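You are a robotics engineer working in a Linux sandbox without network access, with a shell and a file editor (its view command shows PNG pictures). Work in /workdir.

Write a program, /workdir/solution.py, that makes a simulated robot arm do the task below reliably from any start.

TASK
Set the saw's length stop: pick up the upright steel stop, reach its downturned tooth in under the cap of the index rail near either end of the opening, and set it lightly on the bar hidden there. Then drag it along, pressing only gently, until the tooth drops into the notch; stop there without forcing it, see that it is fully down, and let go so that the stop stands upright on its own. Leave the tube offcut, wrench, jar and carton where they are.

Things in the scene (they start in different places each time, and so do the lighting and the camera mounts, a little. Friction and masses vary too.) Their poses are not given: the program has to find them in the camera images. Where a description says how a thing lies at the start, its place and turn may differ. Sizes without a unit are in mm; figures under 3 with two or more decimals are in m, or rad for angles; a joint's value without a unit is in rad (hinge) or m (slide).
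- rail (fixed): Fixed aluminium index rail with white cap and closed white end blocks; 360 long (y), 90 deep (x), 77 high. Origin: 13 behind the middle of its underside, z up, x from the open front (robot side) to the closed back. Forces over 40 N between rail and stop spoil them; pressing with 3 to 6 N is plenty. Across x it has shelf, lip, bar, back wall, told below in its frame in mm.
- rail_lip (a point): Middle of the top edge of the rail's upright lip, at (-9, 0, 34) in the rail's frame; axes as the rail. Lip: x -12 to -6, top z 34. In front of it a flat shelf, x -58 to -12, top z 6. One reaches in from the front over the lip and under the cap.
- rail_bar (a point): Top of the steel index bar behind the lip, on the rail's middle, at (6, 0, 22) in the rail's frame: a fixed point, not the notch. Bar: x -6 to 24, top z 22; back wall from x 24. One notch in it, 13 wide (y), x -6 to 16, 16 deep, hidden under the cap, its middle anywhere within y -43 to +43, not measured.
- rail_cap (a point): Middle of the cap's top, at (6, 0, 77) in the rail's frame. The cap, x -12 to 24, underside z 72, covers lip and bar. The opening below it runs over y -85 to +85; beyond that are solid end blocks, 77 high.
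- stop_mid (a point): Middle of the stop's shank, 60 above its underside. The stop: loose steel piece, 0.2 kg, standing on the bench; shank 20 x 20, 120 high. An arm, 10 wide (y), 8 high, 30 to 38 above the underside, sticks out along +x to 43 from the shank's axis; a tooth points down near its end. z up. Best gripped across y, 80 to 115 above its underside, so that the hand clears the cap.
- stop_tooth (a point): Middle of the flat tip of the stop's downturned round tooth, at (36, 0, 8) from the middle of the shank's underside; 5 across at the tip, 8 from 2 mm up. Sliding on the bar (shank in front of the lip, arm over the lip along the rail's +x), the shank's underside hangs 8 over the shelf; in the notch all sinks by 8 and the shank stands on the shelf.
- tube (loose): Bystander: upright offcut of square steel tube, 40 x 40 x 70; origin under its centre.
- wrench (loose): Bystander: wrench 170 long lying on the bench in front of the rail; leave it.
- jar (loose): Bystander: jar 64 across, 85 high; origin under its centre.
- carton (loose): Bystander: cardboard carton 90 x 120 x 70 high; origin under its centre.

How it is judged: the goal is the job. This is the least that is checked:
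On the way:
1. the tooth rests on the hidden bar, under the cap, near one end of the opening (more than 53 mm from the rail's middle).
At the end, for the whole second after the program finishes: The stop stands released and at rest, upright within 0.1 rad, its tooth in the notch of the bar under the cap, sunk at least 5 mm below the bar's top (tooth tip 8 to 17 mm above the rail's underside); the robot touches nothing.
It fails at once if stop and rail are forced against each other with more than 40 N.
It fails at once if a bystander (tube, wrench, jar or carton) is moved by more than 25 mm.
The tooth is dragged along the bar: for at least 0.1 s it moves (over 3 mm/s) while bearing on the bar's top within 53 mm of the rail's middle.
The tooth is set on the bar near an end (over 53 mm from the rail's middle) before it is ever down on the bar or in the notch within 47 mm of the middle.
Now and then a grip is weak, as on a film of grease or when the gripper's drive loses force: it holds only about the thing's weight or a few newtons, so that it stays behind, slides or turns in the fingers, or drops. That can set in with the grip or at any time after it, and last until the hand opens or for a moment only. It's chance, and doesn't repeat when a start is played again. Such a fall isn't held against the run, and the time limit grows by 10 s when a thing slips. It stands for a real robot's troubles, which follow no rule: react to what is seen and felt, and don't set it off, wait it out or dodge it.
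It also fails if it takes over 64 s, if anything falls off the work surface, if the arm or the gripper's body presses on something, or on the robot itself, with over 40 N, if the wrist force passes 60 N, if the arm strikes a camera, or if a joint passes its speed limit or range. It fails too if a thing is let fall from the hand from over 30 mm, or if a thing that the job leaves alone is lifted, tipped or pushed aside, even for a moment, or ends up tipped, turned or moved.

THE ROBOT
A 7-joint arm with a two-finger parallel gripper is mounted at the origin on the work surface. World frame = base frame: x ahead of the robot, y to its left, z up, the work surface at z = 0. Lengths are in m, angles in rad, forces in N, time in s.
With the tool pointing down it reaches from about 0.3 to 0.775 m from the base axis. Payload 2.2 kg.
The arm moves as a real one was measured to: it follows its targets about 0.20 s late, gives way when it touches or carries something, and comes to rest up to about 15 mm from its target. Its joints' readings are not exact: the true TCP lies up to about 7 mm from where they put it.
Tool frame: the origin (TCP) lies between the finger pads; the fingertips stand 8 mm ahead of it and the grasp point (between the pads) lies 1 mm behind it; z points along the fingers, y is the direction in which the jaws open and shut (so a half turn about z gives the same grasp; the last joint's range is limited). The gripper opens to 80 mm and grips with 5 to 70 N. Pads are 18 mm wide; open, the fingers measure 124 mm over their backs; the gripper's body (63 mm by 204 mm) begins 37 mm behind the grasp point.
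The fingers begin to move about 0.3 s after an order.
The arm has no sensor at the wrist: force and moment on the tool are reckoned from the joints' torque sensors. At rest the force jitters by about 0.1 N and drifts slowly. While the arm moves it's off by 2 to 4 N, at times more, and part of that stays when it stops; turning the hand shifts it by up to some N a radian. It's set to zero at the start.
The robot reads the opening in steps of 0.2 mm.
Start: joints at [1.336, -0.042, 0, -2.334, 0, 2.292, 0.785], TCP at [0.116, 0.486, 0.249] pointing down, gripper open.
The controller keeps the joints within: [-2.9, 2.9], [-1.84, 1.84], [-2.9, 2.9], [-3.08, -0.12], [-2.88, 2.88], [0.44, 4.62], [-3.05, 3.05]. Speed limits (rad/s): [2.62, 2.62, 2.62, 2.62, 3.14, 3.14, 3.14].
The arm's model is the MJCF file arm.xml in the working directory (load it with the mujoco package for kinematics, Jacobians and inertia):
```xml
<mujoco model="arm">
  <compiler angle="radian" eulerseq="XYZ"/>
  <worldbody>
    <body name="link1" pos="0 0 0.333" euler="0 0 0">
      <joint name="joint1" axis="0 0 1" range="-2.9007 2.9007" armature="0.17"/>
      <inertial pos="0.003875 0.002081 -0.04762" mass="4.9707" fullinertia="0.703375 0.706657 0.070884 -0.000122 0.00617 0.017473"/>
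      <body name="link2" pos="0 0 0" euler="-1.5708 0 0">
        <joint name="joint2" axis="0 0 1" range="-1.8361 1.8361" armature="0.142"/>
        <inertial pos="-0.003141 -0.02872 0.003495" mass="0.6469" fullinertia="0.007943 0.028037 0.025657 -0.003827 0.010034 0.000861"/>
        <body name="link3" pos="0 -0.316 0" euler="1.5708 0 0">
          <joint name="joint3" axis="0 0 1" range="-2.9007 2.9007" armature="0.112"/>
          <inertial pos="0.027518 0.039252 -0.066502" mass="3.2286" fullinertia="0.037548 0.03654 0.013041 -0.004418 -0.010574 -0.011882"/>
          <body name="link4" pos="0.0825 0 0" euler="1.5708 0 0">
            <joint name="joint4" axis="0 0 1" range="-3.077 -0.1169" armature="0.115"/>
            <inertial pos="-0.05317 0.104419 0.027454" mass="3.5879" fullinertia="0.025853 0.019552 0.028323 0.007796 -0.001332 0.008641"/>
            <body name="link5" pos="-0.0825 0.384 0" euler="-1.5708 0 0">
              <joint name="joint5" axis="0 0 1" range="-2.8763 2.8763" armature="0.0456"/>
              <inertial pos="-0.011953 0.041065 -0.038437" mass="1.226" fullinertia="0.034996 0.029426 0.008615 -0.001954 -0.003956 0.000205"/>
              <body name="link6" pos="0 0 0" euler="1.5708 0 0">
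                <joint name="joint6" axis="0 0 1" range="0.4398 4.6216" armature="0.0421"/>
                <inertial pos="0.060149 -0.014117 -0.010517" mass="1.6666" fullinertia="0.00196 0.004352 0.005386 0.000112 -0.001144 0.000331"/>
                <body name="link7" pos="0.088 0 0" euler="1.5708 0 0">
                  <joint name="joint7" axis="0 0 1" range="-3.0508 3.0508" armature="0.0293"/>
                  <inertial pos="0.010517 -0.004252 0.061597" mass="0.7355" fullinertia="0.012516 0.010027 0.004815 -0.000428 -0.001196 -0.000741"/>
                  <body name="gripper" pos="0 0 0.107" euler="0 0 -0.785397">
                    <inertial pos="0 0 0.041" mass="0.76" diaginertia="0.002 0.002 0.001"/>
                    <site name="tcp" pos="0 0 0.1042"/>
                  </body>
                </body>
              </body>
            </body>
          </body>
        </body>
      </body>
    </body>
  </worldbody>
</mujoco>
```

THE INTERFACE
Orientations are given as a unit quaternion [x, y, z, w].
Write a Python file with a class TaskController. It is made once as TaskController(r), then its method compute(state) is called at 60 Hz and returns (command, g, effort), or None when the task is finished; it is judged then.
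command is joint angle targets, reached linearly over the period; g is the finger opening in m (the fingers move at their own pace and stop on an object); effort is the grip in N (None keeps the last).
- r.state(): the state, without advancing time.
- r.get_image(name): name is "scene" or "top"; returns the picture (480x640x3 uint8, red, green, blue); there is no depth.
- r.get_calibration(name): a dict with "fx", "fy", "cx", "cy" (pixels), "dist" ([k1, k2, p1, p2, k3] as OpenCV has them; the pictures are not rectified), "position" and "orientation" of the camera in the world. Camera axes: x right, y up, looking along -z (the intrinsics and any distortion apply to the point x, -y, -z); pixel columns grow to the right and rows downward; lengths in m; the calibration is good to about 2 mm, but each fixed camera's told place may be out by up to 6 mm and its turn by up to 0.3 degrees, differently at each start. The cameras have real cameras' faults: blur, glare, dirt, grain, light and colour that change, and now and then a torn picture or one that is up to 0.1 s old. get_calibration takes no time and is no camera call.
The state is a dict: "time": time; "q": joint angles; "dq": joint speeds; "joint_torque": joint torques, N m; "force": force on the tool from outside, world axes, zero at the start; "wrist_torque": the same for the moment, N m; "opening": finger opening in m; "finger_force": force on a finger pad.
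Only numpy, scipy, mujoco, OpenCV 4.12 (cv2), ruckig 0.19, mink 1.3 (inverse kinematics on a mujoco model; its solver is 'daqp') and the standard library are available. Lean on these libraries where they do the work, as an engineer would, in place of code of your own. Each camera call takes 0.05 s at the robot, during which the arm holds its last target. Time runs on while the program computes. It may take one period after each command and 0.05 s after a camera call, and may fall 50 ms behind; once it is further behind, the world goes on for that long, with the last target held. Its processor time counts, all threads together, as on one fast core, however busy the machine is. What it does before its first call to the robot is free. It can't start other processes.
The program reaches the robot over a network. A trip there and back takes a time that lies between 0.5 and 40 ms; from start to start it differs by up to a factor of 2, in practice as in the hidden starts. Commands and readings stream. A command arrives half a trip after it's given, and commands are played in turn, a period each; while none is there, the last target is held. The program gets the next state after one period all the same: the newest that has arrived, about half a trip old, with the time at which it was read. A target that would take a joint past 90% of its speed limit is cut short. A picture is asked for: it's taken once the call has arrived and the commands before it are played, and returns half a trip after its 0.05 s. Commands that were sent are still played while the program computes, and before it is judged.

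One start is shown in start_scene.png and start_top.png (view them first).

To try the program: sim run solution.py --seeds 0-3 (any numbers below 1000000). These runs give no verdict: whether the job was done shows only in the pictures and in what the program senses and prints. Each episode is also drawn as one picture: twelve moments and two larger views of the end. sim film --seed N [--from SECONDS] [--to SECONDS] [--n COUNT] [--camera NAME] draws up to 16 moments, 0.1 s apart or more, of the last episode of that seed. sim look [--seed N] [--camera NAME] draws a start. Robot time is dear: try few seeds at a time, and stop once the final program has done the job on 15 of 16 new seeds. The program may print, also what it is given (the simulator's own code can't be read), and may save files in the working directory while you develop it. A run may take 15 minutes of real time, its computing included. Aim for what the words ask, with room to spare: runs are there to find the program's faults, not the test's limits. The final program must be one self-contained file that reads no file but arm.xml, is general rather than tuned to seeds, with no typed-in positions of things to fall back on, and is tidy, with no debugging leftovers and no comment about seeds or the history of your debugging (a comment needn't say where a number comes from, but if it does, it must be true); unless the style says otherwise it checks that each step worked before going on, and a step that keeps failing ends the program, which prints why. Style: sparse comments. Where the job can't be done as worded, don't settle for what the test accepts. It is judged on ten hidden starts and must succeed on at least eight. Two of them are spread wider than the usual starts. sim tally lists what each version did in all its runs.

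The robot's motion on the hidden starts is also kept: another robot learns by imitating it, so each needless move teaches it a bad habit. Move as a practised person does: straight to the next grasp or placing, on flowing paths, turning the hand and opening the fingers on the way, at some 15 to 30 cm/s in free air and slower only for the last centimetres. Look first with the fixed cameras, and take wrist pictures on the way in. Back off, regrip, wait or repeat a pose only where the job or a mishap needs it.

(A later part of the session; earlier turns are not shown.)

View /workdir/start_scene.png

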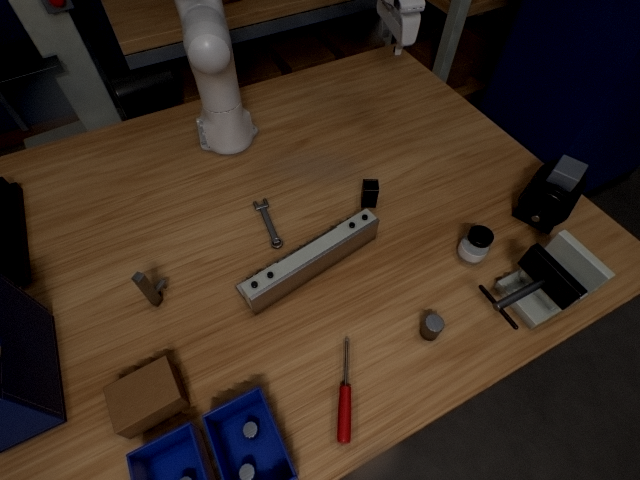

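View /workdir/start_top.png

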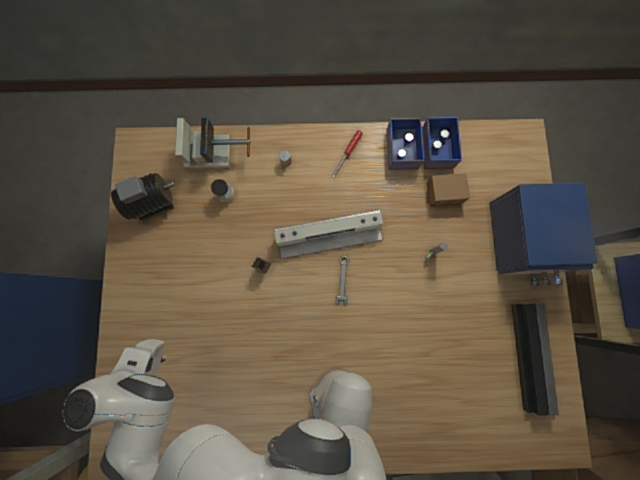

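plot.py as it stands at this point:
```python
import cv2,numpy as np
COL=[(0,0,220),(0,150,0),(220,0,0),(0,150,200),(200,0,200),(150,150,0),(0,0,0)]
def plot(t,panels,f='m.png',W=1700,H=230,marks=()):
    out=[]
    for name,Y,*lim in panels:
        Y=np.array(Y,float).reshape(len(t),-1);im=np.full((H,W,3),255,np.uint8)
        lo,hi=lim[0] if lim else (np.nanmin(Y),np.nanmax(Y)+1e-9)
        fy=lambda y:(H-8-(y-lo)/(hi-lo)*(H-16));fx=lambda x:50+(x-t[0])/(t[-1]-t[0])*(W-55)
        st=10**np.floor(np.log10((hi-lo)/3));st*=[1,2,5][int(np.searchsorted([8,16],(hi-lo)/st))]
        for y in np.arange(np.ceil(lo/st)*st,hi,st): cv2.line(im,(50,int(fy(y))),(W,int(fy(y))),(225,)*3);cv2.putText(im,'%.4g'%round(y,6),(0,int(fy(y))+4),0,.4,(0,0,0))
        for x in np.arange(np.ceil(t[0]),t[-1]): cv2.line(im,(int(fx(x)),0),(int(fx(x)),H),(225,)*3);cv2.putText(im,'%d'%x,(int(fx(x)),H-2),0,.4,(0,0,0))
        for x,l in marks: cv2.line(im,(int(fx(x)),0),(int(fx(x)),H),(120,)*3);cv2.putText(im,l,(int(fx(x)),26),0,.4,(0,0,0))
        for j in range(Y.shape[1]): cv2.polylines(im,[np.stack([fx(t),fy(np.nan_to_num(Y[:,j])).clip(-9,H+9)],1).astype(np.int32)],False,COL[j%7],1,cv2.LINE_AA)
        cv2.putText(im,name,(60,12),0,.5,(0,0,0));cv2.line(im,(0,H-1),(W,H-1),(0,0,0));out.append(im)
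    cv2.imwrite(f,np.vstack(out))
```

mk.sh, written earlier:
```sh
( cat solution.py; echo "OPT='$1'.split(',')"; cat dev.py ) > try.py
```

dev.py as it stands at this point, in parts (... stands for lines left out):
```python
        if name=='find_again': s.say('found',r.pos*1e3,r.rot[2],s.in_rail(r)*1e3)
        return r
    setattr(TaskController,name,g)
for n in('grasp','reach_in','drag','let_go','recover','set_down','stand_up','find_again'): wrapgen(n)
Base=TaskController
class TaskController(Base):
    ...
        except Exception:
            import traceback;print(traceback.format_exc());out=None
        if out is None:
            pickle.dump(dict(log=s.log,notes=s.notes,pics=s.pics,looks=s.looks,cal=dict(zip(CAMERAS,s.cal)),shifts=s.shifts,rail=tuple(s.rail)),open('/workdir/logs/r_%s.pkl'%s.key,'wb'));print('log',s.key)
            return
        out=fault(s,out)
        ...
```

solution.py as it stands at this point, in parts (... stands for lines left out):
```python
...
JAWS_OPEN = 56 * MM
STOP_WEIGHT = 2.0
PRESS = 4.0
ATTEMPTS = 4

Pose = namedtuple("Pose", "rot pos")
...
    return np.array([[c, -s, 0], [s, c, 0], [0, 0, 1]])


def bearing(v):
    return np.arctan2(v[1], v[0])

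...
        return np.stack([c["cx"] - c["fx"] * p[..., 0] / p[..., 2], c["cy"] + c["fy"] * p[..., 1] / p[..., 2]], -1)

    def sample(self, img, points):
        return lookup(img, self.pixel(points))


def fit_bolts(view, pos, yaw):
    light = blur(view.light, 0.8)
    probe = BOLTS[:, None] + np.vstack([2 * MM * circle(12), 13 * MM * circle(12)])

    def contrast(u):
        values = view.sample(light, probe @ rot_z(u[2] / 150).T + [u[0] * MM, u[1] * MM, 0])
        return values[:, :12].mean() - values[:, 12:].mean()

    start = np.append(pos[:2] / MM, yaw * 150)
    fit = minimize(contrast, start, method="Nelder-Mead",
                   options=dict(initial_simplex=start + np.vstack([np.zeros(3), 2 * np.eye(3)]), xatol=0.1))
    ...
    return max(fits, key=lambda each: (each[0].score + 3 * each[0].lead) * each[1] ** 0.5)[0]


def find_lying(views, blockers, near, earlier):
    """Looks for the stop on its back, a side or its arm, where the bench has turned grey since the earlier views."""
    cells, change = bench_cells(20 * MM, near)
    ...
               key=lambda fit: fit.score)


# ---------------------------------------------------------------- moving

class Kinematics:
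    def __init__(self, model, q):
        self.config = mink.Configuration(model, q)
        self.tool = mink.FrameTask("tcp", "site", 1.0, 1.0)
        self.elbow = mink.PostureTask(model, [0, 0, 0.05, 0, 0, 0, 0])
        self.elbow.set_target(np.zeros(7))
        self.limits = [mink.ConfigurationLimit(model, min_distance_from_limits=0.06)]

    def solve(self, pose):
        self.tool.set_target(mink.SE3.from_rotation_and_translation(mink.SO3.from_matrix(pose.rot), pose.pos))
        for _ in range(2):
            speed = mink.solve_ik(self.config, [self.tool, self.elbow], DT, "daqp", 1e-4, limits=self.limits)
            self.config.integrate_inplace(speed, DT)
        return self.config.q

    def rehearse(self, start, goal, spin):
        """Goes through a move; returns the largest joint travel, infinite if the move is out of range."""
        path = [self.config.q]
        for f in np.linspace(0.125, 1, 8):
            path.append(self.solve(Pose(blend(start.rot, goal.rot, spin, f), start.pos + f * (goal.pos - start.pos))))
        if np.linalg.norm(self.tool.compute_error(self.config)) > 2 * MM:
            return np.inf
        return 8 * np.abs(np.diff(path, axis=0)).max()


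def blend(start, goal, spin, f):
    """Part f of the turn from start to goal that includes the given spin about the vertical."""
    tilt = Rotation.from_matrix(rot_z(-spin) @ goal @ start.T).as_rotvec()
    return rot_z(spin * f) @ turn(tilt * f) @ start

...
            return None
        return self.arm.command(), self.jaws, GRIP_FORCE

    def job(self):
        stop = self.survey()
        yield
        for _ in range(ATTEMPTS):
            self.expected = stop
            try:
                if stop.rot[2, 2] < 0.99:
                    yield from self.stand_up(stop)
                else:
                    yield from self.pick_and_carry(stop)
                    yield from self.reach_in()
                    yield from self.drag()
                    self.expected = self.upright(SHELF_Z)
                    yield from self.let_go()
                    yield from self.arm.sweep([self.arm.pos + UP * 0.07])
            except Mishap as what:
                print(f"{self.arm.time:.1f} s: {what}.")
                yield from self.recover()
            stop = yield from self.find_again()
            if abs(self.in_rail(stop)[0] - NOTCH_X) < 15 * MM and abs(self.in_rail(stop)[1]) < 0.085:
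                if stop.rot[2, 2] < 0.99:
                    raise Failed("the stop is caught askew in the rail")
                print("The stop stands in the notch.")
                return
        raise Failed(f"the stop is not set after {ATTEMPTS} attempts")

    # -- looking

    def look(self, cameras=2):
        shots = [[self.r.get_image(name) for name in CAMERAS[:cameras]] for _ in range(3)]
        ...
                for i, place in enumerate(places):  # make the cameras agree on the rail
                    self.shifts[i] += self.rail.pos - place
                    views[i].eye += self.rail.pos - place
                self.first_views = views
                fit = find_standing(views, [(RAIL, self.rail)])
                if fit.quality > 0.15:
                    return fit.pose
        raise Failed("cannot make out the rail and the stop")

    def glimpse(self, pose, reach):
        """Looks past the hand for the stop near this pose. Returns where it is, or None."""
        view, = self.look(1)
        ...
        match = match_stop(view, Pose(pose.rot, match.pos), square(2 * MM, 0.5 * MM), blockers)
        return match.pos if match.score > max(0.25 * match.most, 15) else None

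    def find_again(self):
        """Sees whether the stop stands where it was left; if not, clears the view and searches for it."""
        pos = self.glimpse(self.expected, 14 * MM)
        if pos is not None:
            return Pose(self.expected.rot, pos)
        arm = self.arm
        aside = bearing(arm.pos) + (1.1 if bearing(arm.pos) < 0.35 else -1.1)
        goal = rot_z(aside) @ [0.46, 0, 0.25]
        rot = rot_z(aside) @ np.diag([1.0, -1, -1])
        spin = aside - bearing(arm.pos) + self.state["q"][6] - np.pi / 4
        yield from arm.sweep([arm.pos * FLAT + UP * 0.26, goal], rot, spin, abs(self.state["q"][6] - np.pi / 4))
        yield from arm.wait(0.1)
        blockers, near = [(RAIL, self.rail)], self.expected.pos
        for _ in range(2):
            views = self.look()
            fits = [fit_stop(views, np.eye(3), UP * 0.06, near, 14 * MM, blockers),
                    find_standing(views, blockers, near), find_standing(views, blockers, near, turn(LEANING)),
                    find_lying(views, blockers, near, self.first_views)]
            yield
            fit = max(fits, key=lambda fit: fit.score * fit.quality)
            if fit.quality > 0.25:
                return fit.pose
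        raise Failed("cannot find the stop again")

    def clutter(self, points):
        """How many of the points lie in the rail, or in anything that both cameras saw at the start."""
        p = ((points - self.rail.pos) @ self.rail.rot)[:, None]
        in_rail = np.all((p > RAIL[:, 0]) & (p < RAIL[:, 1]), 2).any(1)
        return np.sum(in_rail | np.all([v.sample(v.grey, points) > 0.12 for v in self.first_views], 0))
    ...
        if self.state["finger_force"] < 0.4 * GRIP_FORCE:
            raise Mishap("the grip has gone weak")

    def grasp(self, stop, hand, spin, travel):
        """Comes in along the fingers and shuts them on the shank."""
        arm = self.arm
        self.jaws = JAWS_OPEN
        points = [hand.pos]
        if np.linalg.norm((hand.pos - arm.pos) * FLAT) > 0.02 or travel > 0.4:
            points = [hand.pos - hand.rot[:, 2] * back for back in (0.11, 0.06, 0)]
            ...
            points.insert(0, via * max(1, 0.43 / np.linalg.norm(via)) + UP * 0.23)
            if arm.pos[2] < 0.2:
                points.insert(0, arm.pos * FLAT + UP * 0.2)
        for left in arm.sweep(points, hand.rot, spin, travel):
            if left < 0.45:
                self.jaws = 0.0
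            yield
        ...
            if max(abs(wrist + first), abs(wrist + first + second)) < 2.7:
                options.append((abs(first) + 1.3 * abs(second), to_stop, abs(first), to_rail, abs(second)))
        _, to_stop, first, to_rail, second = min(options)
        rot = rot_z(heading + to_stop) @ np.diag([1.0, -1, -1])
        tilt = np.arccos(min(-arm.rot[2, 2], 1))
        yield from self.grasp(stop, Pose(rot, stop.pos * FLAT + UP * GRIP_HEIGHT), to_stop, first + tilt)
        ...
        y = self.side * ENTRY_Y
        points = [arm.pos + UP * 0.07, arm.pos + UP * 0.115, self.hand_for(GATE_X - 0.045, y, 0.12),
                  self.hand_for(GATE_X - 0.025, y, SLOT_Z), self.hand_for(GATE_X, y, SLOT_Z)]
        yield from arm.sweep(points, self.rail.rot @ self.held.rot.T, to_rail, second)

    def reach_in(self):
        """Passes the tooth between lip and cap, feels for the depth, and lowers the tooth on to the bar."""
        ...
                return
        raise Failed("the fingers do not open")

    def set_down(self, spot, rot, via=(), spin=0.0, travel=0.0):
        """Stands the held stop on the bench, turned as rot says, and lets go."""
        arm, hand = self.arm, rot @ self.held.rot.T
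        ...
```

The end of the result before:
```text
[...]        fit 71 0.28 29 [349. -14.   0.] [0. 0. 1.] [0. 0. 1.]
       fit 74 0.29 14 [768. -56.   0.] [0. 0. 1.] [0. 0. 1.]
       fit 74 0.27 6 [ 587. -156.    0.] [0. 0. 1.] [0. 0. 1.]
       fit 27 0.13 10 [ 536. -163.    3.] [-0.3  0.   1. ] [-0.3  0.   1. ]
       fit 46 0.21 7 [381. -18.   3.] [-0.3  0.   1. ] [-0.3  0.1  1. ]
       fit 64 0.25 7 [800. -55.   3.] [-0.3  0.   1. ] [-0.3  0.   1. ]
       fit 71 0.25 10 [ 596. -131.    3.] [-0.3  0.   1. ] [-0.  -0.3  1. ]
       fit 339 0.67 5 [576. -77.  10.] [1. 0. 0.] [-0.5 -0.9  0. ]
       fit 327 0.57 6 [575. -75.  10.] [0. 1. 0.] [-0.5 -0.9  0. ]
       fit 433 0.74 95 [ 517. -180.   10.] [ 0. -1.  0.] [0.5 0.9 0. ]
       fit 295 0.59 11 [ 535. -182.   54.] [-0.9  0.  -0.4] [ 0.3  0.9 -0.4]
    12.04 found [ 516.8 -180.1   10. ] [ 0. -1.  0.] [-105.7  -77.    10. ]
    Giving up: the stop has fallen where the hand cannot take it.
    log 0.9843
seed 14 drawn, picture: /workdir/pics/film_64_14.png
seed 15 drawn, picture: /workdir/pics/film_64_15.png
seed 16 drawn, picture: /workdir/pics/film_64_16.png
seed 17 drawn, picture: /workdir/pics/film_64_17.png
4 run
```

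```bash
cd /workdir; cat > after.py <<'E'
import sys,pickle,cv2,numpy as np
rows=[]
for k in sys.argv[1:]:
  D=pickle.load(open('/workdir/logs/r_%s.pkl'%k,'rb'));P=D['pics']
  ix=[i for i,p in enumerate(P) if p[1]=='top' and p[0]>2][::3]
  for i in ix:
    n=lambda a:(a*200./np.percentile(a,90)).clip(0,255).astype(np.uint8)
    r=np.hstack([cv2.resize(n(P[i-1][2][150:360,110:430]),None,fx=1.4,fy=1.4),cv2.resize(n(P[i][2][170:338,220:476]),None,fx=1.75,fy=1.75)])[...,::-1].copy();cv2.putText(r,'%s %.1f'%(k,P[i][0]),(2,14),0,.5,(0,255,255));rows.append(r)
if len(rows)%2: rows.append(rows[0]*0)
cv2.imwrite('/workdir/m2.png',np.vstack([np.hstack(rows[i:i+2]) for i in range(0,len(rows),2)]))
E
python3 after.py 0.9902 0.9733 0.9957 0.9843; sim film --seed 16 --from 14.5 --to 31 --n 16
```

View /workdir/m2.png

```text
picture: /workdir/pics/part_1_16.png
```

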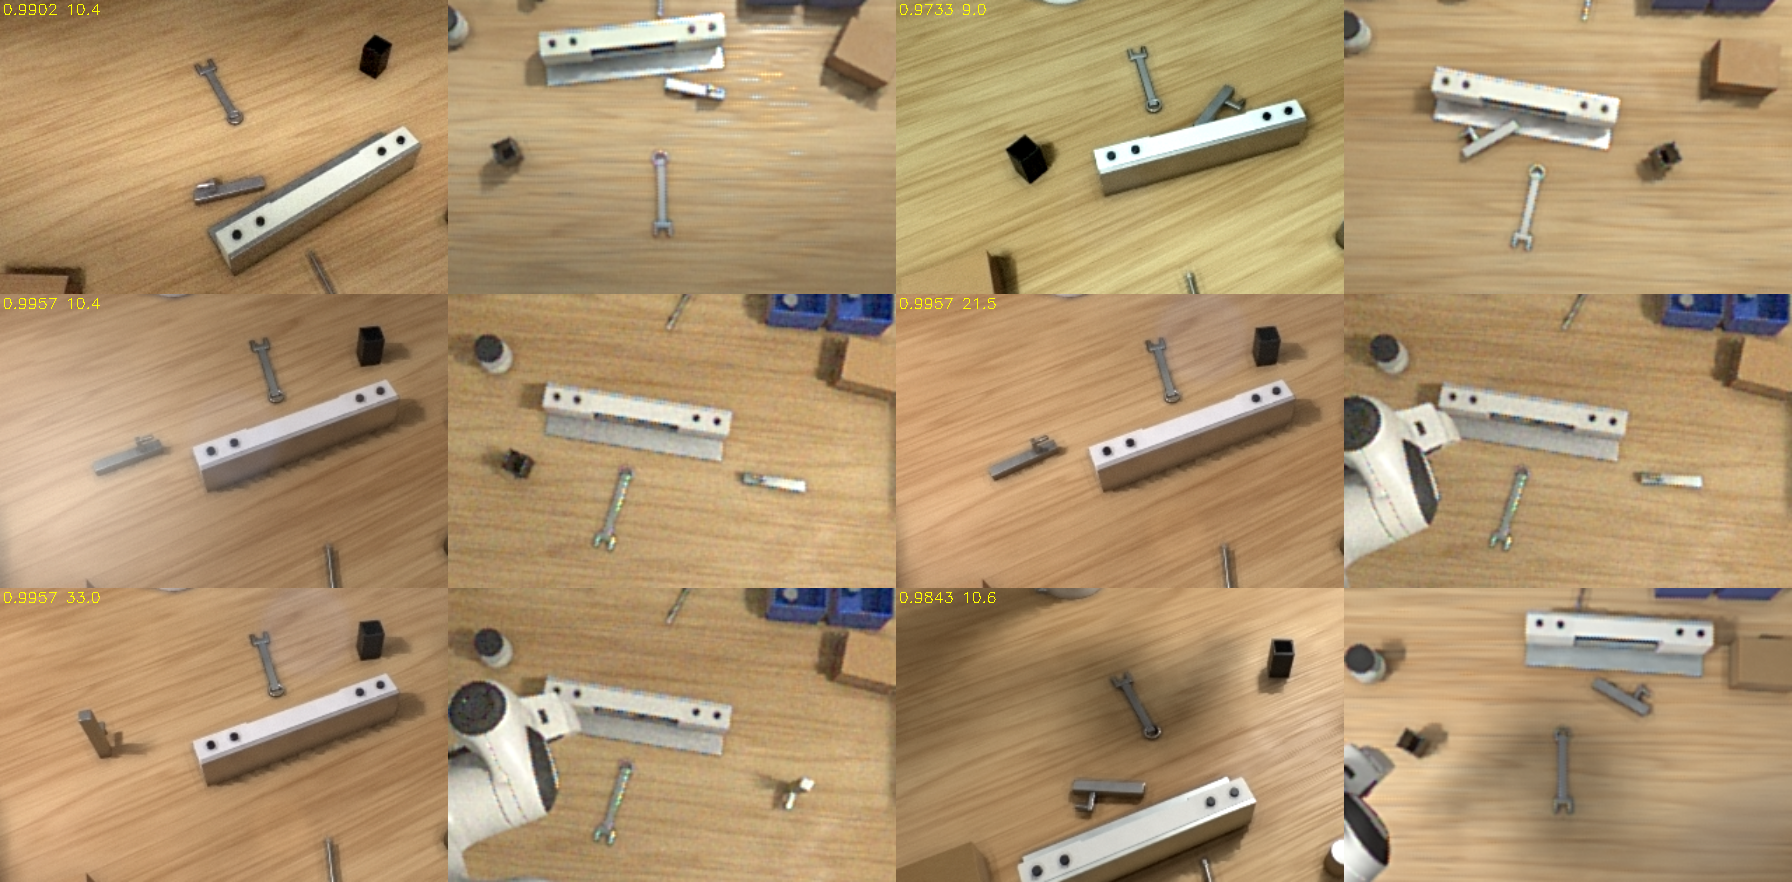

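View /workdir/pics/part_1_16.png

```bash
cd /workdir; python3 - <<'E'
import pickle,numpy as np
from plot import *
D=pickle.load(open('logs/r_0.9957.pkl','rb'));L=[l for l in D['log'] if 11<l['time']<34]
g=lambda k:np.array([l[k] for l in L]);t=g('time')
plot(t,[('q',g('q')),('tcp-ref',(g('tcp')-g('ref'))*1e3),('z',np.stack([g('tcp')[:,2],g('tooth')[:,2]],1)),('F',g('force')),('dq',g('dq')),('open,ff',np.stack([g('opening')*1e3,g('finger_force')],1))],marks=D['notes'])
E
```

View /workdir/m.png

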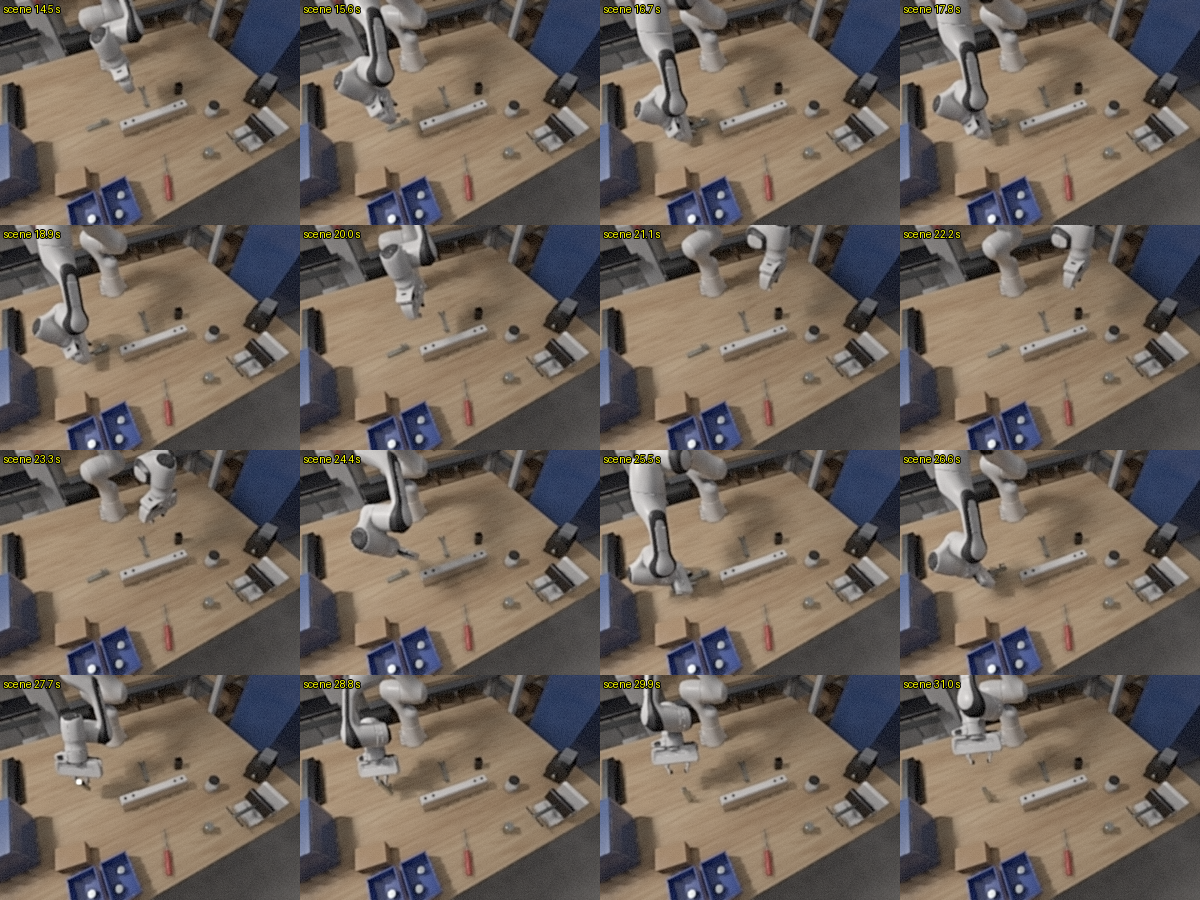

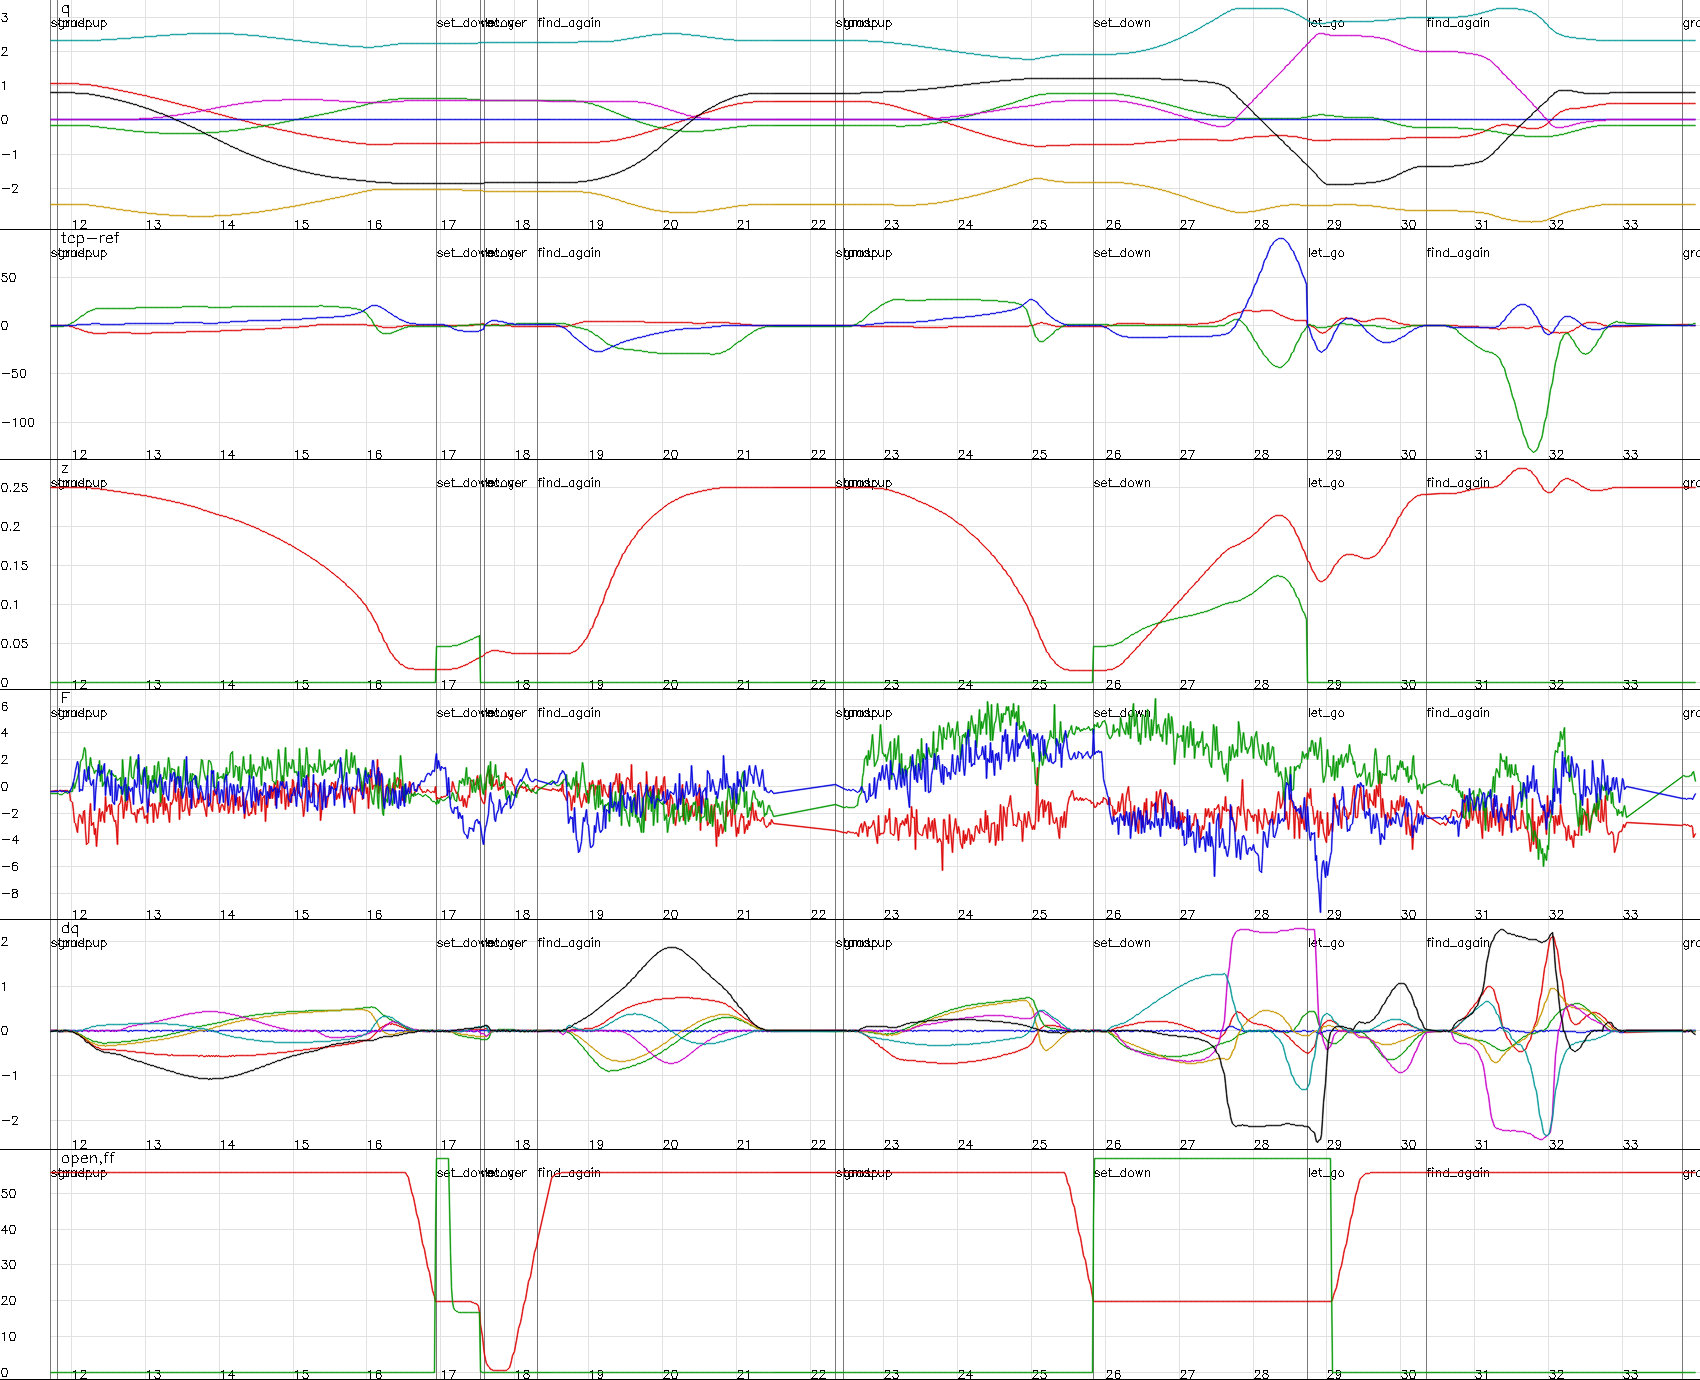

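```bash
cd /workdir; cat > ed.py <<'E'
class Ed:
    def __init__(s,f): s.f=f;s.s=open(f).read()
    def rep(s,a,b):
        assert s.s.count(a)==1,(s.s.count(a),a)
        s.s=s.s.replace(a,b)
    def cut(s,a,b,new):
        i=s.s.index(a);j=s.s.index(b,i) if b else len(s.s);s.s=s.s[:i]+new+s.s[j:]
    def save(s): open(s.f,'w').write(s.s)
E
python3 - <<'E'
from ed import Ed
e=Ed('solution.py');rep=e.rep;cut=e.cut
rep('''        return lookup(img, self.pixel(points))
''','''        return lookup(img, self.pixel(points))

    def erase_stop(self, pose):
        hull = cv2.convexHull(self.pixel(STOP_CORNERS @ pose.rot.T + pose.pos).round().astype(np.int32))
        cv2.fillConvexPoly(self.grey, hull, 0)
        cv2.polylines(self.grey, [hull], True, 0, 7)

    def discount(self, earlier):
        """Keeps only the grey that is new since the earlier view."""
        was = np.tanh(np.maximum(earlier.grey, 0) / 0.15)
        self.grey = self.grey * (1 - was)
''')
cut('def find_lying','# ---------------------------------------------------------------- moving','''def find_lying(views, blockers, near):
    """Fits the stop on its back, on a side or on its arm to the largest grey patch on the bench."""
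    cells, both = bench_cells(20 * MM, near)
    for view, floor in zip(views, (0.05, 0.0)):  # the rail may hide it from the scene camera
        both *= np.maximum(blur(np.tanh(view.sample(view.grey, cells) / 0.3), 1.5), 0) + floor
    place = cells.reshape(-1, 3)[blur(both, 8).argmax()]
    return max((fit_stop(views, turn(rest), UP * 0.06, place, 20 * MM, blockers) for rest in LYING),
               key=lambda fit: fit.score)


''')
rep("""        self.elbow = mink.PostureTask(model, [0, 0, 0.05, 0, 0, 0, 0])
        self.elbow.set_target(np.zeros(7))
""","""        self.posture = mink.PostureTask(model, [0, 0, 0.012, 0, 0.008, 0, 0])
        self.posture.set_target(np.zeros(7))
""")
rep("[self.tool, self.elbow]","[self.tool, self.posture]")
cut("    def rehearse","def blend",'''    def rehearse(self, start, goal, spin):
        """Goes through an arching move. Returns the largest joint travel; infinite if the arm cannot make it."""
        path = [self.config.q]
        for f in np.linspace(0.1, 1, 10):
            pos = start.pos + f * (goal.pos - start.pos) + UP * 0.4 * f * (1 - f)
            path.append(self.solve(Pose(blend(start.rot, goal.rot, spin, f), pos)))
        wrist_straight = max(q[5] for q in path) > 2.95
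        if wrist_straight or np.linalg.norm(self.tool.compute_error(self.config)) > 2 * MM:
            return np.inf
        return 10 * np.abs(np.diff(path, axis=0)).max()


''')
rep("ATTEMPTS = 4","ROUNDS = 6")
cut("    def job","    # -- looking",'''    def job(self):
        stop = self.survey()
        yield
        for _ in range(ROUNDS):
            self.expected, seated = stop, False
            try:
                if stop.rot[2, 2] < 0.99:
                    yield from self.stand_up(stop)
                else:
                    yield from self.pick_and_carry(stop)
                    yield from self.reach_in()
                    yield from self.drag()
                    self.expected, seated = self.upright(SHELF_Z), True
                    yield from self.let_go()
                    yield from self.arm.sweep([self.arm.pos + UP * 0.07])
            except Mishap as what:
                print(f"{self.arm.time:.1f} s: {what}.")
                yield from self.recover()
            stop = yield from self.find_again()
            x, y, _ = self.in_rail(stop)
            if stop.rot[2, 2] > 0.9 and abs(x - NOTCH_X) < 18 * MM and abs(y) < 0.085:
                if not seated or stop.rot[2, 2] < 0.99:
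                    raise Failed("the stop is caught in the rail, but not seated")
                print("The stop stands in the notch.")
                return
        raise Failed(f"the stop is still not set after {ROUNDS} rounds")

''')
rep("""                self.first_views = views
                fit = find_standing(views, [(RAIL, self.rail)])
                if fit.quality > 0.15:
""","""                fit = find_standing(views, [(RAIL, self.rail)])
                if fit.quality > 0.15:
                    for view in views:
                        view.erase_stop(fit.pose)
                    self.surroundings = views
""")
cut("    def find_again","    def clutter",'''    def find_again(self):
        """Sees whether the stop stands where it was left; if not, clears the view and searches for it."""
        arm, near = self.arm, self.expected.pos
        pos = self.glimpse(self.expected, 14 * MM)
        if pos is not None:
            return Pose(self.expected.rot, pos)
        aside = bearing(near) + (1.1 if bearing(near) < 0.35 else -1.1)
        unwind = self.state["q"][6] - np.pi / 4
        yield from arm.sweep([arm.pos * FLAT + UP * 0.26, rot_z(aside) @ [0.46, 0, 0.25]], pointing_down(aside),
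                             aside - bearing(arm.pos) + unwind, abs(unwind))
        yield from arm.wait(0.1)
        blockers = [(RAIL, self.rail)]
        for _ in range(2):
            views = self.look()
            in_place = fit_stop(views, np.eye(3), UP * 0.06, near, 14 * MM, blockers)
            if in_place.quality > 0.45:
                return in_place.pose
            for view, earlier in zip(views, self.surroundings):
                view.discount(earlier)
            fit = max(find_standing(views, blockers, near), find_standing(views, blockers, near, turn(LEANING)),
                      find_lying(views, blockers, near), key=lambda fit: fit.score * abs(fit.quality))
            yield
            if fit.quality > 0.3:
                return fit.pose
        raise Failed("cannot find the stop again")

''')
rep("self.first_views","self.surroundings")
rep('''def bearing(v):''','''def pointing_down(yaw):
    return rot_z(yaw) @ np.diag([1.0, -1, -1])


def bearing(v):''')
rep("rot_z(heading + to_stop) @ np.diag([1.0, -1, -1])","pointing_down(heading + to_stop)")
rep("""        yield from arm.sweep(points, self.rail.rot @ self.held.rot.T, to_rail, second)
""","""        for _ in arm.sweep(points, self.rail.rot @ self.held.rot.T, to_rail, second):
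            yield
            if self.carried().pos[2] < 15 * MM:
                self.check_grip()
""")
rep('''    def grasp(self, stop, hand, spin, travel):
        """Comes in along the fingers and shuts them on the shank."""
        arm = self.arm
        self.jaws = JAWS_OPEN
        points''','''    def approach(self, hand, spin, travel):
        """Brings the hand to this pose, coming in along the fingers. Yields the time left."""
        arm = self.arm
        points''')
rep("""        for left in arm.sweep(points, hand.rot, spin, travel):
""","""        yield from arm.sweep(points, hand.rot, spin, travel)

    def grasp(self, stop, hand, spin, travel):
        arm = self.arm
        self.jaws = JAWS_OPEN
        for left in self.approach(hand, spin, travel):
""")
cut("    def set_down",None,'''    def set_down(self):
        """Lowers the held stop on to the bench and lets go."""
        yield from self.arm.feel(-UP, 0.025, self.carried().pos[2] + 12 * MM)
        self.expected = self.upright(0.0)
        yield from self.let_go()

    def hover(self, spot, rot, via=(), spin=0.0, travel=0.0):
        """Brings the held stop to just above the spot, turned as rot says."""
        hand = rot @ self.held.rot.T
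        yield from self.arm.sweep([*via, spot + UP * 0.03 - hand @ self.held.pos], hand, spin, travel, speed=0.2)

    def back_out(self):
        arm = self.arm
        self.revise(UP * max(BAR_Z - self.tooth()[2], 0))  # a stop that seems to be lower has given way
        for extra in (0, 5 * MM, -4 * MM):
            x, y, _ = self.tooth()
            points = [self.hand_for(to, y, SLOT_Z + extra) for to in (x, x, x, min(x, GATE_X))]
            if (yield from arm.unhindered(arm.sweep(points, speed=0.05), -self.rail.rot[:, 0])):
                return
        raise Failed("the stop is caught in the rail")

    def recover(self):
        """Stands the stop on the bench if it is still held, and opens the hand."""
        arm = self.arm
        arm.floating, arm.lift = False, STOP_WEIGHT
        try:
            yield from arm.brake()
            if self.held is not None:
                x, y, _ = self.tooth()
                if x > GATE_X - 0.03 and abs(y) < 0.1:
                    yield from self.back_out()
                    yield from self.hover(self.free_spot(self.carried().pos), self.rail.rot)
                yield from self.set_down()
        except Mishap as what:
            print(f"{arm.time:.1f} s: {what}.")
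            yield from arm.brake()
        yield from self.let_go()

    # -- a fallen stop

    def palm_blocked(self, hand):
        skin = np.vstack([grid(-0.036, 0.036, -0.108, 0.108, z, 0.012).reshape(-1, 3) for z in (-0.034, -0.06)])
        return self.clutter(hand.pos + skin @ hand.rot.T) > 2

    def stand_up(self, stop):
        """Takes a fallen stop with the hand leaning one way, and stands it up with the hand leaning the other."""
        arm, shank = self.arm, stop.rot[:, 2]
        hinge = np.cross(shank, UP) / np.linalg.norm(shank * FLAT)
        fall = np.arccos(shank[2])
        grip = stop.pos + shank * GRIP_HEIGHT
        grip[2] = max(grip[2], 15 * MM)
        spot = self.free_spot(grip)
        options = []
        for share, flip in product((0.5, 0.35), (1, -1)):
            hand = Pose(turn(-hinge * fall * share) @ pointing_down(bearing(shank * flip)), grip)
            if self.palm_blocked(hand):
                continue
            spin = wrap(bearing(hand.rot[:, 1]) - bearing(arm.rot[:, 1]))
            trial = Kinematics(self.model, arm.ik.config.q)
            first, taken = trial.rehearse(Pose(arm.rot, arm.pos), hand, spin), trial.config.q
            for swing in (0, -0.8, 0.8, -1.6, 1.6):
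                righting = rot_z(swing) @ turn(hinge * fall)
                trial.config.update(taken)
                second = trial.rehearse(hand, Pose(righting @ hand.rot, spot + UP * GRIP_HEIGHT), swing)
                if np.isfinite(first + second):
                    options.append((first + second - 4 * share, hand, spin, first, righting, swing, second))
        yield
        if not options:
            yield from self.slide_clear(stop)
            return
        _, hand, spin, first, righting, swing, second = min(options, key=lambda option: option[0])
        yield from self.grasp(stop, hand, spin, first)
        via = [grip + UP * 0.08, grip + UP * 0.17, spot + UP * 0.19]
        yield from self.hover(spot, righting @ stop.rot, via, swing, second)
        yield from self.set_down()
        away = arm.pos - arm.rot[:, 2] * 0.05
        yield from arm.sweep([away, away + UP * 0.05])

    def slide_clear(self, stop):
        """Presses the shut fingertips on a stop that lies too near the rail, and draws it over bare bench."""
        arm, back, shank = self.arm, -self.rail.rot[:, 0], stop.rot[:, 2]
        rot = pointing_down(bearing(-back))
        hands = [Pose(rot, stop.pos + shank * along + UP * 18 * MM) for along in (0.068, 0.085, 0.052, 0.012)]
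        hands = [hand for hand in hands if not self.palm_blocked(hand)]
        short = 0.135 - (stop.pos + shank * GRIP_HEIGHT - self.rail.pos) @ back
        body = (EDGE_POINT[::3] @ stop.rot.T + stop.pos) * FLAT + UP * 4 * MM

        def in_the_way(move):
            swept = (body + np.linspace(0, 1.15, 10)[:, None, None] * move).reshape(-1, 3)
            return self.clutter(swept[(swept - self.rail.pos) @ back > 0.07])

        moves = [rot_z(angle) @ back * short / np.cos(angle) for angle in (0, 0.35, -0.35, 0.7, -0.7, 1.0, -1.0)]
        move = min(moves, key=in_the_way)
        if short < 0 or not hands or abs(shank[2]) > 0.1 or in_the_way(move) > 2:
            raise Failed("the stop has fallen where the hand cannot take it")
        spin = wrap(bearing(rot[:, 1]) - bearing(arm.rot[:, 1]))
        self.jaws = 0.0
        yield from self.approach(Pose(rot, hands[0].pos + UP * 16 * MM), spin, abs(spin))
        if (yield from arm.feel(-UP, 0.02, 24 * MM)):
            arm.lift = -5.0
            yield from arm.sweep([arm.pos + move], speed=0.08)
            arm.lift = 0.0
            self.expected = Pose(stop.rot, stop.pos + move)
        yield from arm.sweep([arm.pos + UP * 0.08])
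''')
e.save()
e=Ed('dev.py');e.rep("'stand_up',","'stand_up','slide_clear','back_out',");e.save()
E
sh mk.sh v,carry:0.7:0.4:40:60; sim run try.py --seeds 14-17 | grep -v -e 'done'
```

```text
seed 14: ran (17.04 s, 1.29 s of it while the program computed)
  peaks (forces smoothed over 0.04 s; joint_speed as a share of its limit): {'wrist_N': 5.25, 'joint_speed': 0.57}
  printed:
       fit 163 0.68 42 [ 559. -221.    0.] [0. 0. 1.] [0. 0. 1.]
    0.00 rail [654.3  34.2   0. ] 0.13 stop [ 559.  -220.6    0. ] -2.9
    6.5 s: the stop slipped out of the fingers.
    7.42 glimpse -2 -0.01 [ -5.1 -15.5   0. ]
       fit 68 0.24 7 [555. -89.   0.] [0. 0. 1.] [0. 0. 1.]
       fit -23 -0.11 3 [ 531. -197.    0.] [0. 0. 1.] [0. 0. 1.]
       fit 42 0.16 1 [ 538. -119.    0.] [0. 0. 1.] [0. 0. 1.]
       fit -18 -0.06 4 [ 568. -193.    0.] [0. 0. 1.] [0. 0. 1.]
       fit -27 -0.1 3 [ 673. -307.    0.] [0. 0. 1.] [0. 0. 1.]
       fit -18 -0.06 6 [ 542. -159.    3.] [-0.3  0.   1. ] [-0.1 -0.3  1. ]
       fit 27 0.11 3 [ 563. -141.    3.] [-0.3  0.   1. ] [-0.2  0.2  1. ]
       fit -11 -0.04 7 [ 569. -161.    3.] [-0.3  0.   1. ] [-0.  -0.3  1. ]
       fit -28 -0.11 4 [ 705. -290.    3.] [-0.3  0.   1. ] [-0.3 -0.1  1. ]
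       fit 380 0.75 32 [ 567. -152.   10.] [1. 0. 0.] [0.1 1.  0. ]
       fit 368 0.64 16 [ 565. -151.   10.] [0. 1. 0.] [0.1 1.  0. ]
       fit 347 0.61 6 [575. -33.  10.] [ 0. -1.  0.] [-0.1 -1.   0. ]
       fit 310 0.63 22 [ 569. -149.   54.] [-0.9  0.  -0.4] [ 0.   0.9 -0.4]
    11.90 found [ 566.6 -152.2   10. ] [1. 0. 0.] [-109.7 -165.5   46. ]
    Traceback (most recent call last):
      File "/workdir/try.py", line 900, in compute
        try: out=Base.compute(s,st)
                 ~~~~~~~~~~~~^^^^^^
      File "/workdir/try.py", line 504, in compute
        next(self.steps)
        ~~~~^^^^^^^^^^^^
      File "/workdir/try.py", line 519, in job
        yield from self.stand_up(stop)
      File "/workdir/try.py", line 871, in g
        r=yield from f(s,*a,**k)
          ^^^^^^^^^^^^^^^^^^^^^^
      File "/workdir/try.py", line 828, in stand_up
        yield from self.slide_clear(stop)
      File "/workdir/try.py", line 871, in g
        r=yield from f(s,*a,**k)
          ^^^^^^^^^^^^^^^^^^^^^^
      File "/workdir/try.py", line 858, in slide_clear
        if (yield from arm.feel(-UP, 0.02, 24 * MM)):
            ^^^^^^^^^^^^^^^^^^^^^^^^^^^^^^^^^^^^^^^
      File "/workdir/try.py", line 889, in feel
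        r=yield from fe(d,*a);s.say('feel',d.round(),r,s.tooth()*1e3);return r
                                                       ~~~~~~~^^
      File "/workdir/try.py", line 626, in tooth
        return self.in_rail(self.carried())
                            ~~~~~~~~~~~~^^
      File "/workdir/try.py", line 614, in carried
        return Pose(tcp.rot @ self.held.rot, tcp.pos + tcp.rot @ self.held.pos)
                              ^^^^^^^^^^^^^
    AttributeError: 'NoneType' object has no attribute 'rot'
    
    log 0.9902
seed 15: ran (15.09 s, 1.28 s of it while the program computed)
  peaks (forces smoothed over 0.04 s; joint_speed as a share of its limit): {'wrist_N': 6.12, 'joint_speed': 0.6}
  printed:
       fit 93 0.25 16 [ 385. -604.    0.] [0. 0. 1.] [0. 0. 1.]
       fit 158 0.68 36 [431. 258.   0.] [0. 0. 1.] [0. 0. 1.]
       fit 32 0.1 4 [ 466. -514.    0.] [0. 0. 1.] [0. 0. 1.]
       fit -25 -0.09 8 [ 490. -602.    0.] [0. 0. 1.] [0. 0. 1.]
    0.00 rail [544.9  60.4   0. ] -0.16 stop [430.5 258.4   0. ] 2.44
    5.2 s: the stop slipped out of the fingers.
    6.05 glimpse 4 0.03 [-13.2 -18.4   0. ]
       fit 68 0.26 0 [447. 127.   0.] [0. 0. 1.] [0. 0. 1.]
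       fit 10 0.04 12 [622. 191.   0.] [0. 0. 1.] [0. 0. 1.]
       fit -43 -0.15 6 [630. 274.   0.] [0. 0. 1.] [0. 0. 1.]
       fit 73 0.31 26 [406.  34.   0.] [0. 0. 1.] [0. 0. 1.]
       fit -21 -0.09 0 [588. -18.   0.] [0. 0. 1.] [0. 0. 1.]
       fit 3 0.01 4 [623. 155.   3.] [-0.3  0.   1. ] [-0.   0.3  1. ]
       fit -22 -0.08 18 [606. 254.   3.] [-0.3  0.   1. ] [0.2 0.2 1. ]
       fit 72 0.32 29 [371.  39.   3.] [-0.3  0.   1. ] [ 0.3 -0.1  1. ]
       fit -13 -0.05 1 [587. -37.   3.] [-0.3  0.   1. ] [0.  0.3 1. ]
       fit 339 0.71 12 [461.  50.  10.] [1. 0. 0.] [-0.3  1.   0. ]
       fit 320 0.6 4 [460.  50.  10.] [0. 1. 0.] [-0.3  1.   0. ]
       fit 423 0.78 67 [429. 166.  10.] [ 0. -1.  0.] [ 0.3 -1.   0. ]
       fit 283 0.6 0 [432. 158.  54.] [-0.9  0.  -0.4] [ 0.3 -0.9 -0.4]
    10.20 found [428.9 165.5  10. ] [ 0. -1.  0.] [-160.9   63.2   10. ]
    Traceback (most recent call last):
      File "/workdir/try.py", line 900, in compute
        try: out=Base.compute(s,st)
                 ~~~~~~~~~~~~^^^^^^
      File "/workdir/try.py", line 504, in compute
        next(self.steps)
        ~~~~^^^^^^^^^^^^
      File "/workdir/try.py", line 519, in job
        yield from self.stand_up(stop)
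      File "/workdir/try.py", line 871, in g
        r=yield from f(s,*a,**k)
          ^^^^^^^^^^^^^^^^^^^^^^
      File "/workdir/try.py", line 828, in stand_up
        yield from self.slide_clear(stop)
      File "/workdir/try.py", line 871, in g
        r=yield from f(s,*a,**k)
          ^^^^^^^^^^^^^^^^^^^^^^
      File "/workdir/try.py", line 858, in slide_clear
        if (yield from arm.feel(-UP, 0.02, 24 * MM)):
            ^^^^^^^^^^^^^^^^^^^^^^^^^^^^^^^^^^^^^^^
      File "/workdir/try.py", line 889, in feel
        r=yield from fe(d,*a);s.say('feel',d.round(),r,s.tooth()*1e3);return r
                                                       ~~~~~~~^^
      File "/workdir/try.py", line 626, in tooth
        return self.in_rail(self.carried())
                            ~~~~~~~~~~~~^^
      File "/workdir/try.py", line 614, in carried
        return Pose(tcp.rot @ self.held.rot, tcp.pos + tcp.rot @ self.held.pos)
                              ^^^^^^^^^^^^^
    AttributeError: 'NoneType' object has no attribute 'rot'
    
    log 0.9733
seed 16: ran (42.37 s, 1.38 s of it while the program computed)
  peaks (forces smoothed over 0.04 s; joint_speed as a share of its limit): {'wrist_N': 6.17, 'joint_speed': 0.85}
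  printed:
       fit 104 0.37 43 [ 559. -260.    0.] [0. 0. 1.] [0. 0. 1.]
       fit 97 0.38 1 [396.  48.   0.] [0. 0. 1.] [0. 0. 1.]
    0.00 rail [530.9  40.9   0. ] -0.06 stop [ 559.  -259.9    0. ] -1.26
    6.7 s: the stop slipped out of the fingers.
    7.62 glimpse -26 -0.16 [-15.3 -12.9   0. ]
       fit -31 -0.13 3 [447. -55.   0.] [0. 0. 1.] [0. 0. 1.]
       fit 1 0.0 0 [312.  57.   0.] [0. 0. 1.] [0. 0. 1.]
       fit 19 0.07 7 [ 448. -185.    0.] [0. 0. 1.] [0. 0. 1.]
       fit -8 -0.04 2 [592. 164.   0.] [0. 0. 1.] [0. 0. 1.]
       fit -42 -0.2 0 [697.  50.   0.] [0. 0. 1.] [0. 0. 1.]
       fit 26 0.11 17 [350.  63.   3.] [-0.3  0.   1. ] [-0.3 -0.   1. ]
       fit 17 0.08 8 [ 476. -187.    3.] [-0.3  0.   1. ] [-0.3  0.   1. ]
       fit 4 0.01 6 [600. 137.   3.] [-0.3  0.   1. ] [-0.1  0.3  1. ]
       fit -44 -0.17 4 [664.  51.   3.] [-0.3  0.   1. ] [0.3 0.  1. ]
       fit 255 0.48 2 [ 451. -301.   10.] [1. 0. 0.] [0.1 1.  0. ]
       fit 327 0.56 70 [ 466. -183.   10.] [0. 1. 0.] [-0.1 -1.   0. ]
       fit 245 0.43 1 [ 466. -182.   10.] [ 0. -1.  0.] [-0.1 -1.   0. ]
       fit 216 0.43 15 [ 472. -185.   54.] [-0.9  0.  -0.4] [-0.1 -0.9 -0.4]
    11.65 found [ 465.8 -182.7   10. ] [0. 1. 0.] [ -16.7 -237.2   10. ]
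    22.00 feel [-0. -0. -1.] True [ -94.5 -355.4    6.9]
    23.60 glimpse 13 0.41 [-11.1   1.4   0. ]
       fit 162 0.59 35 [ 390. -277.    0.] [0. 0. 1.] [0. 0. 1.]
    26.36 found [ 389.7 -276.5    0. ] [0. 0. 1.] [ -99.4 -352.4    8. ]
    31.95 glimpse 60 0.48 [-2.   0.4  0. ]
    33.92 feel [ 1. -0.  0.] True [ 10.8 -65.3  37.3]
    35.14 feel [-0. -0. -1.] True [  6.3 -65.5  22. ]
    39.31 feel [-0. -0. -1.] True [ 4.8 11.7 14.2]
    40.79 glimpse 39 0.45 [ 2.6 -2.4  0. ]
    40.79 found [502.9  51.8   6. ] [0. 0. 1.] [ 7.4  9.4 14. ]
    The stop stands in the notch.
    log 0.9957
seed 17: ran (16.55 s, 0.86 s of it while the program computed)
  peaks (forces smoothed over 0.04 s; joint_speed as a share of its limit): {'wrist_N': 5.1, 'joint_speed': 0.56}
  printed:
       fit 192 0.64 62 [ 440. -303.    0.] [0. 0. 1.] [0. 0. 1.]
    0.00 rail [ 661.5 -118.9    0. ] -0.05 stop [ 440.4 -302.7    0. ] 1.31
    6.6 s: the stop slipped out of the fingers.
    7.39 glimpse 16 0.16 [-13.1   0.9   0. ]
       fit 93 0.36 24 [ 578. -175.    0.] [0. 0. 1.] [0. 0. 1.]
       fit 66 0.22 8 [ 733. -300.    0.] [0. 0. 1.] [0. 0. 1.]
       fit 48 0.19 10 [416. -16.   0.] [0. 0. 1.] [0. 0. 1.]
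       fit 61 0.2 12 [ 725. -272.    3.] [-0.3  0.   1. ] [ 0.1 -0.3  1. ]
       fit 59 0.25 9 [458. -14.   3.] [-0.3  0.   1. ] [-0.3 -0.   1. ]
       fit 340 0.67 7 [575. -79.  10.] [1. 0. 0.] [-0.5 -0.9  0. ]
       fit 322 0.56 0 [574. -78.  10.] [0. 1. 0.] [-0.5 -0.9  0. ]
       fit 431 0.74 93 [ 515. -182.   10.] [ 0. -1.  0.] [0.5 0.9 0. ]
       fit 294 0.59 15 [ 534. -184.   54.] [-0.9  0.  -0.4] [ 0.3  0.9 -0.4]
    11.56 found [ 515.5 -182.1   10. ] [ 0. -1.  0.] [-106.9  -79.    10. ]
    Traceback (most recent call last):
      File "/workdir/try.py", line 900, in compute
        try: out=Base.compute(s,st)
                 ~~~~~~~~~~~~^^^^^^
      File "/workdir/try.py", line 504, in compute
        next(self.steps)
        ~~~~^^^^^^^^^^^^
      File "/workdir/try.py", line 519, in job
        yield from self.stand_up(stop)
      File "/workdir/try.py", line 871, in g
        r=yield from f(s,*a,**k)
          ^^^^^^^^^^^^^^^^^^^^^^
      File "/workdir/try.py", line 828, in stand_up
        yield from self.slide_clear(stop)
      File "/workdir/try.py", line 871, in g
        r=yield from f(s,*a,**k)
          ^^^^^^^^^^^^^^^^^^^^^^
      File "/workdir/try.py", line 858, in slide_clear
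        if (yield from arm.feel(-UP, 0.02, 24 * MM)):
            ^^^^^^^^^^^^^^^^^^^^^^^^^^^^^^^^^^^^^^^
      File "/workdir/try.py", line 889, in feel
        r=yield from fe(d,*a);s.say('feel',d.round(),r,s.tooth()*1e3);return r
                                                       ~~~~~~~^^
      File "/workdir/try.py", line 626, in tooth
        return self.in_rail(self.carried())
                            ~~~~~~~~~~~~^^
      File "/workdir/try.py", line 614, in carried
        return Pose(tcp.rot @ self.held.rot, tcp.pos + tcp.rot @ self.held.pos)
                              ^^^^^^^^^^^^^
    AttributeError: 'NoneType' object has no attribute 'rot'
    
    log 0.9843
seed 14 drawn, picture: /workdir/pics/film_68_14.png
seed 15 drawn, picture: /workdir/pics/film_68_15.png
seed 16 drawn, picture: /workdir/pics/film_68_16.png
seed 17 drawn, picture: /workdir/pics/film_68_17.png
4 run
```

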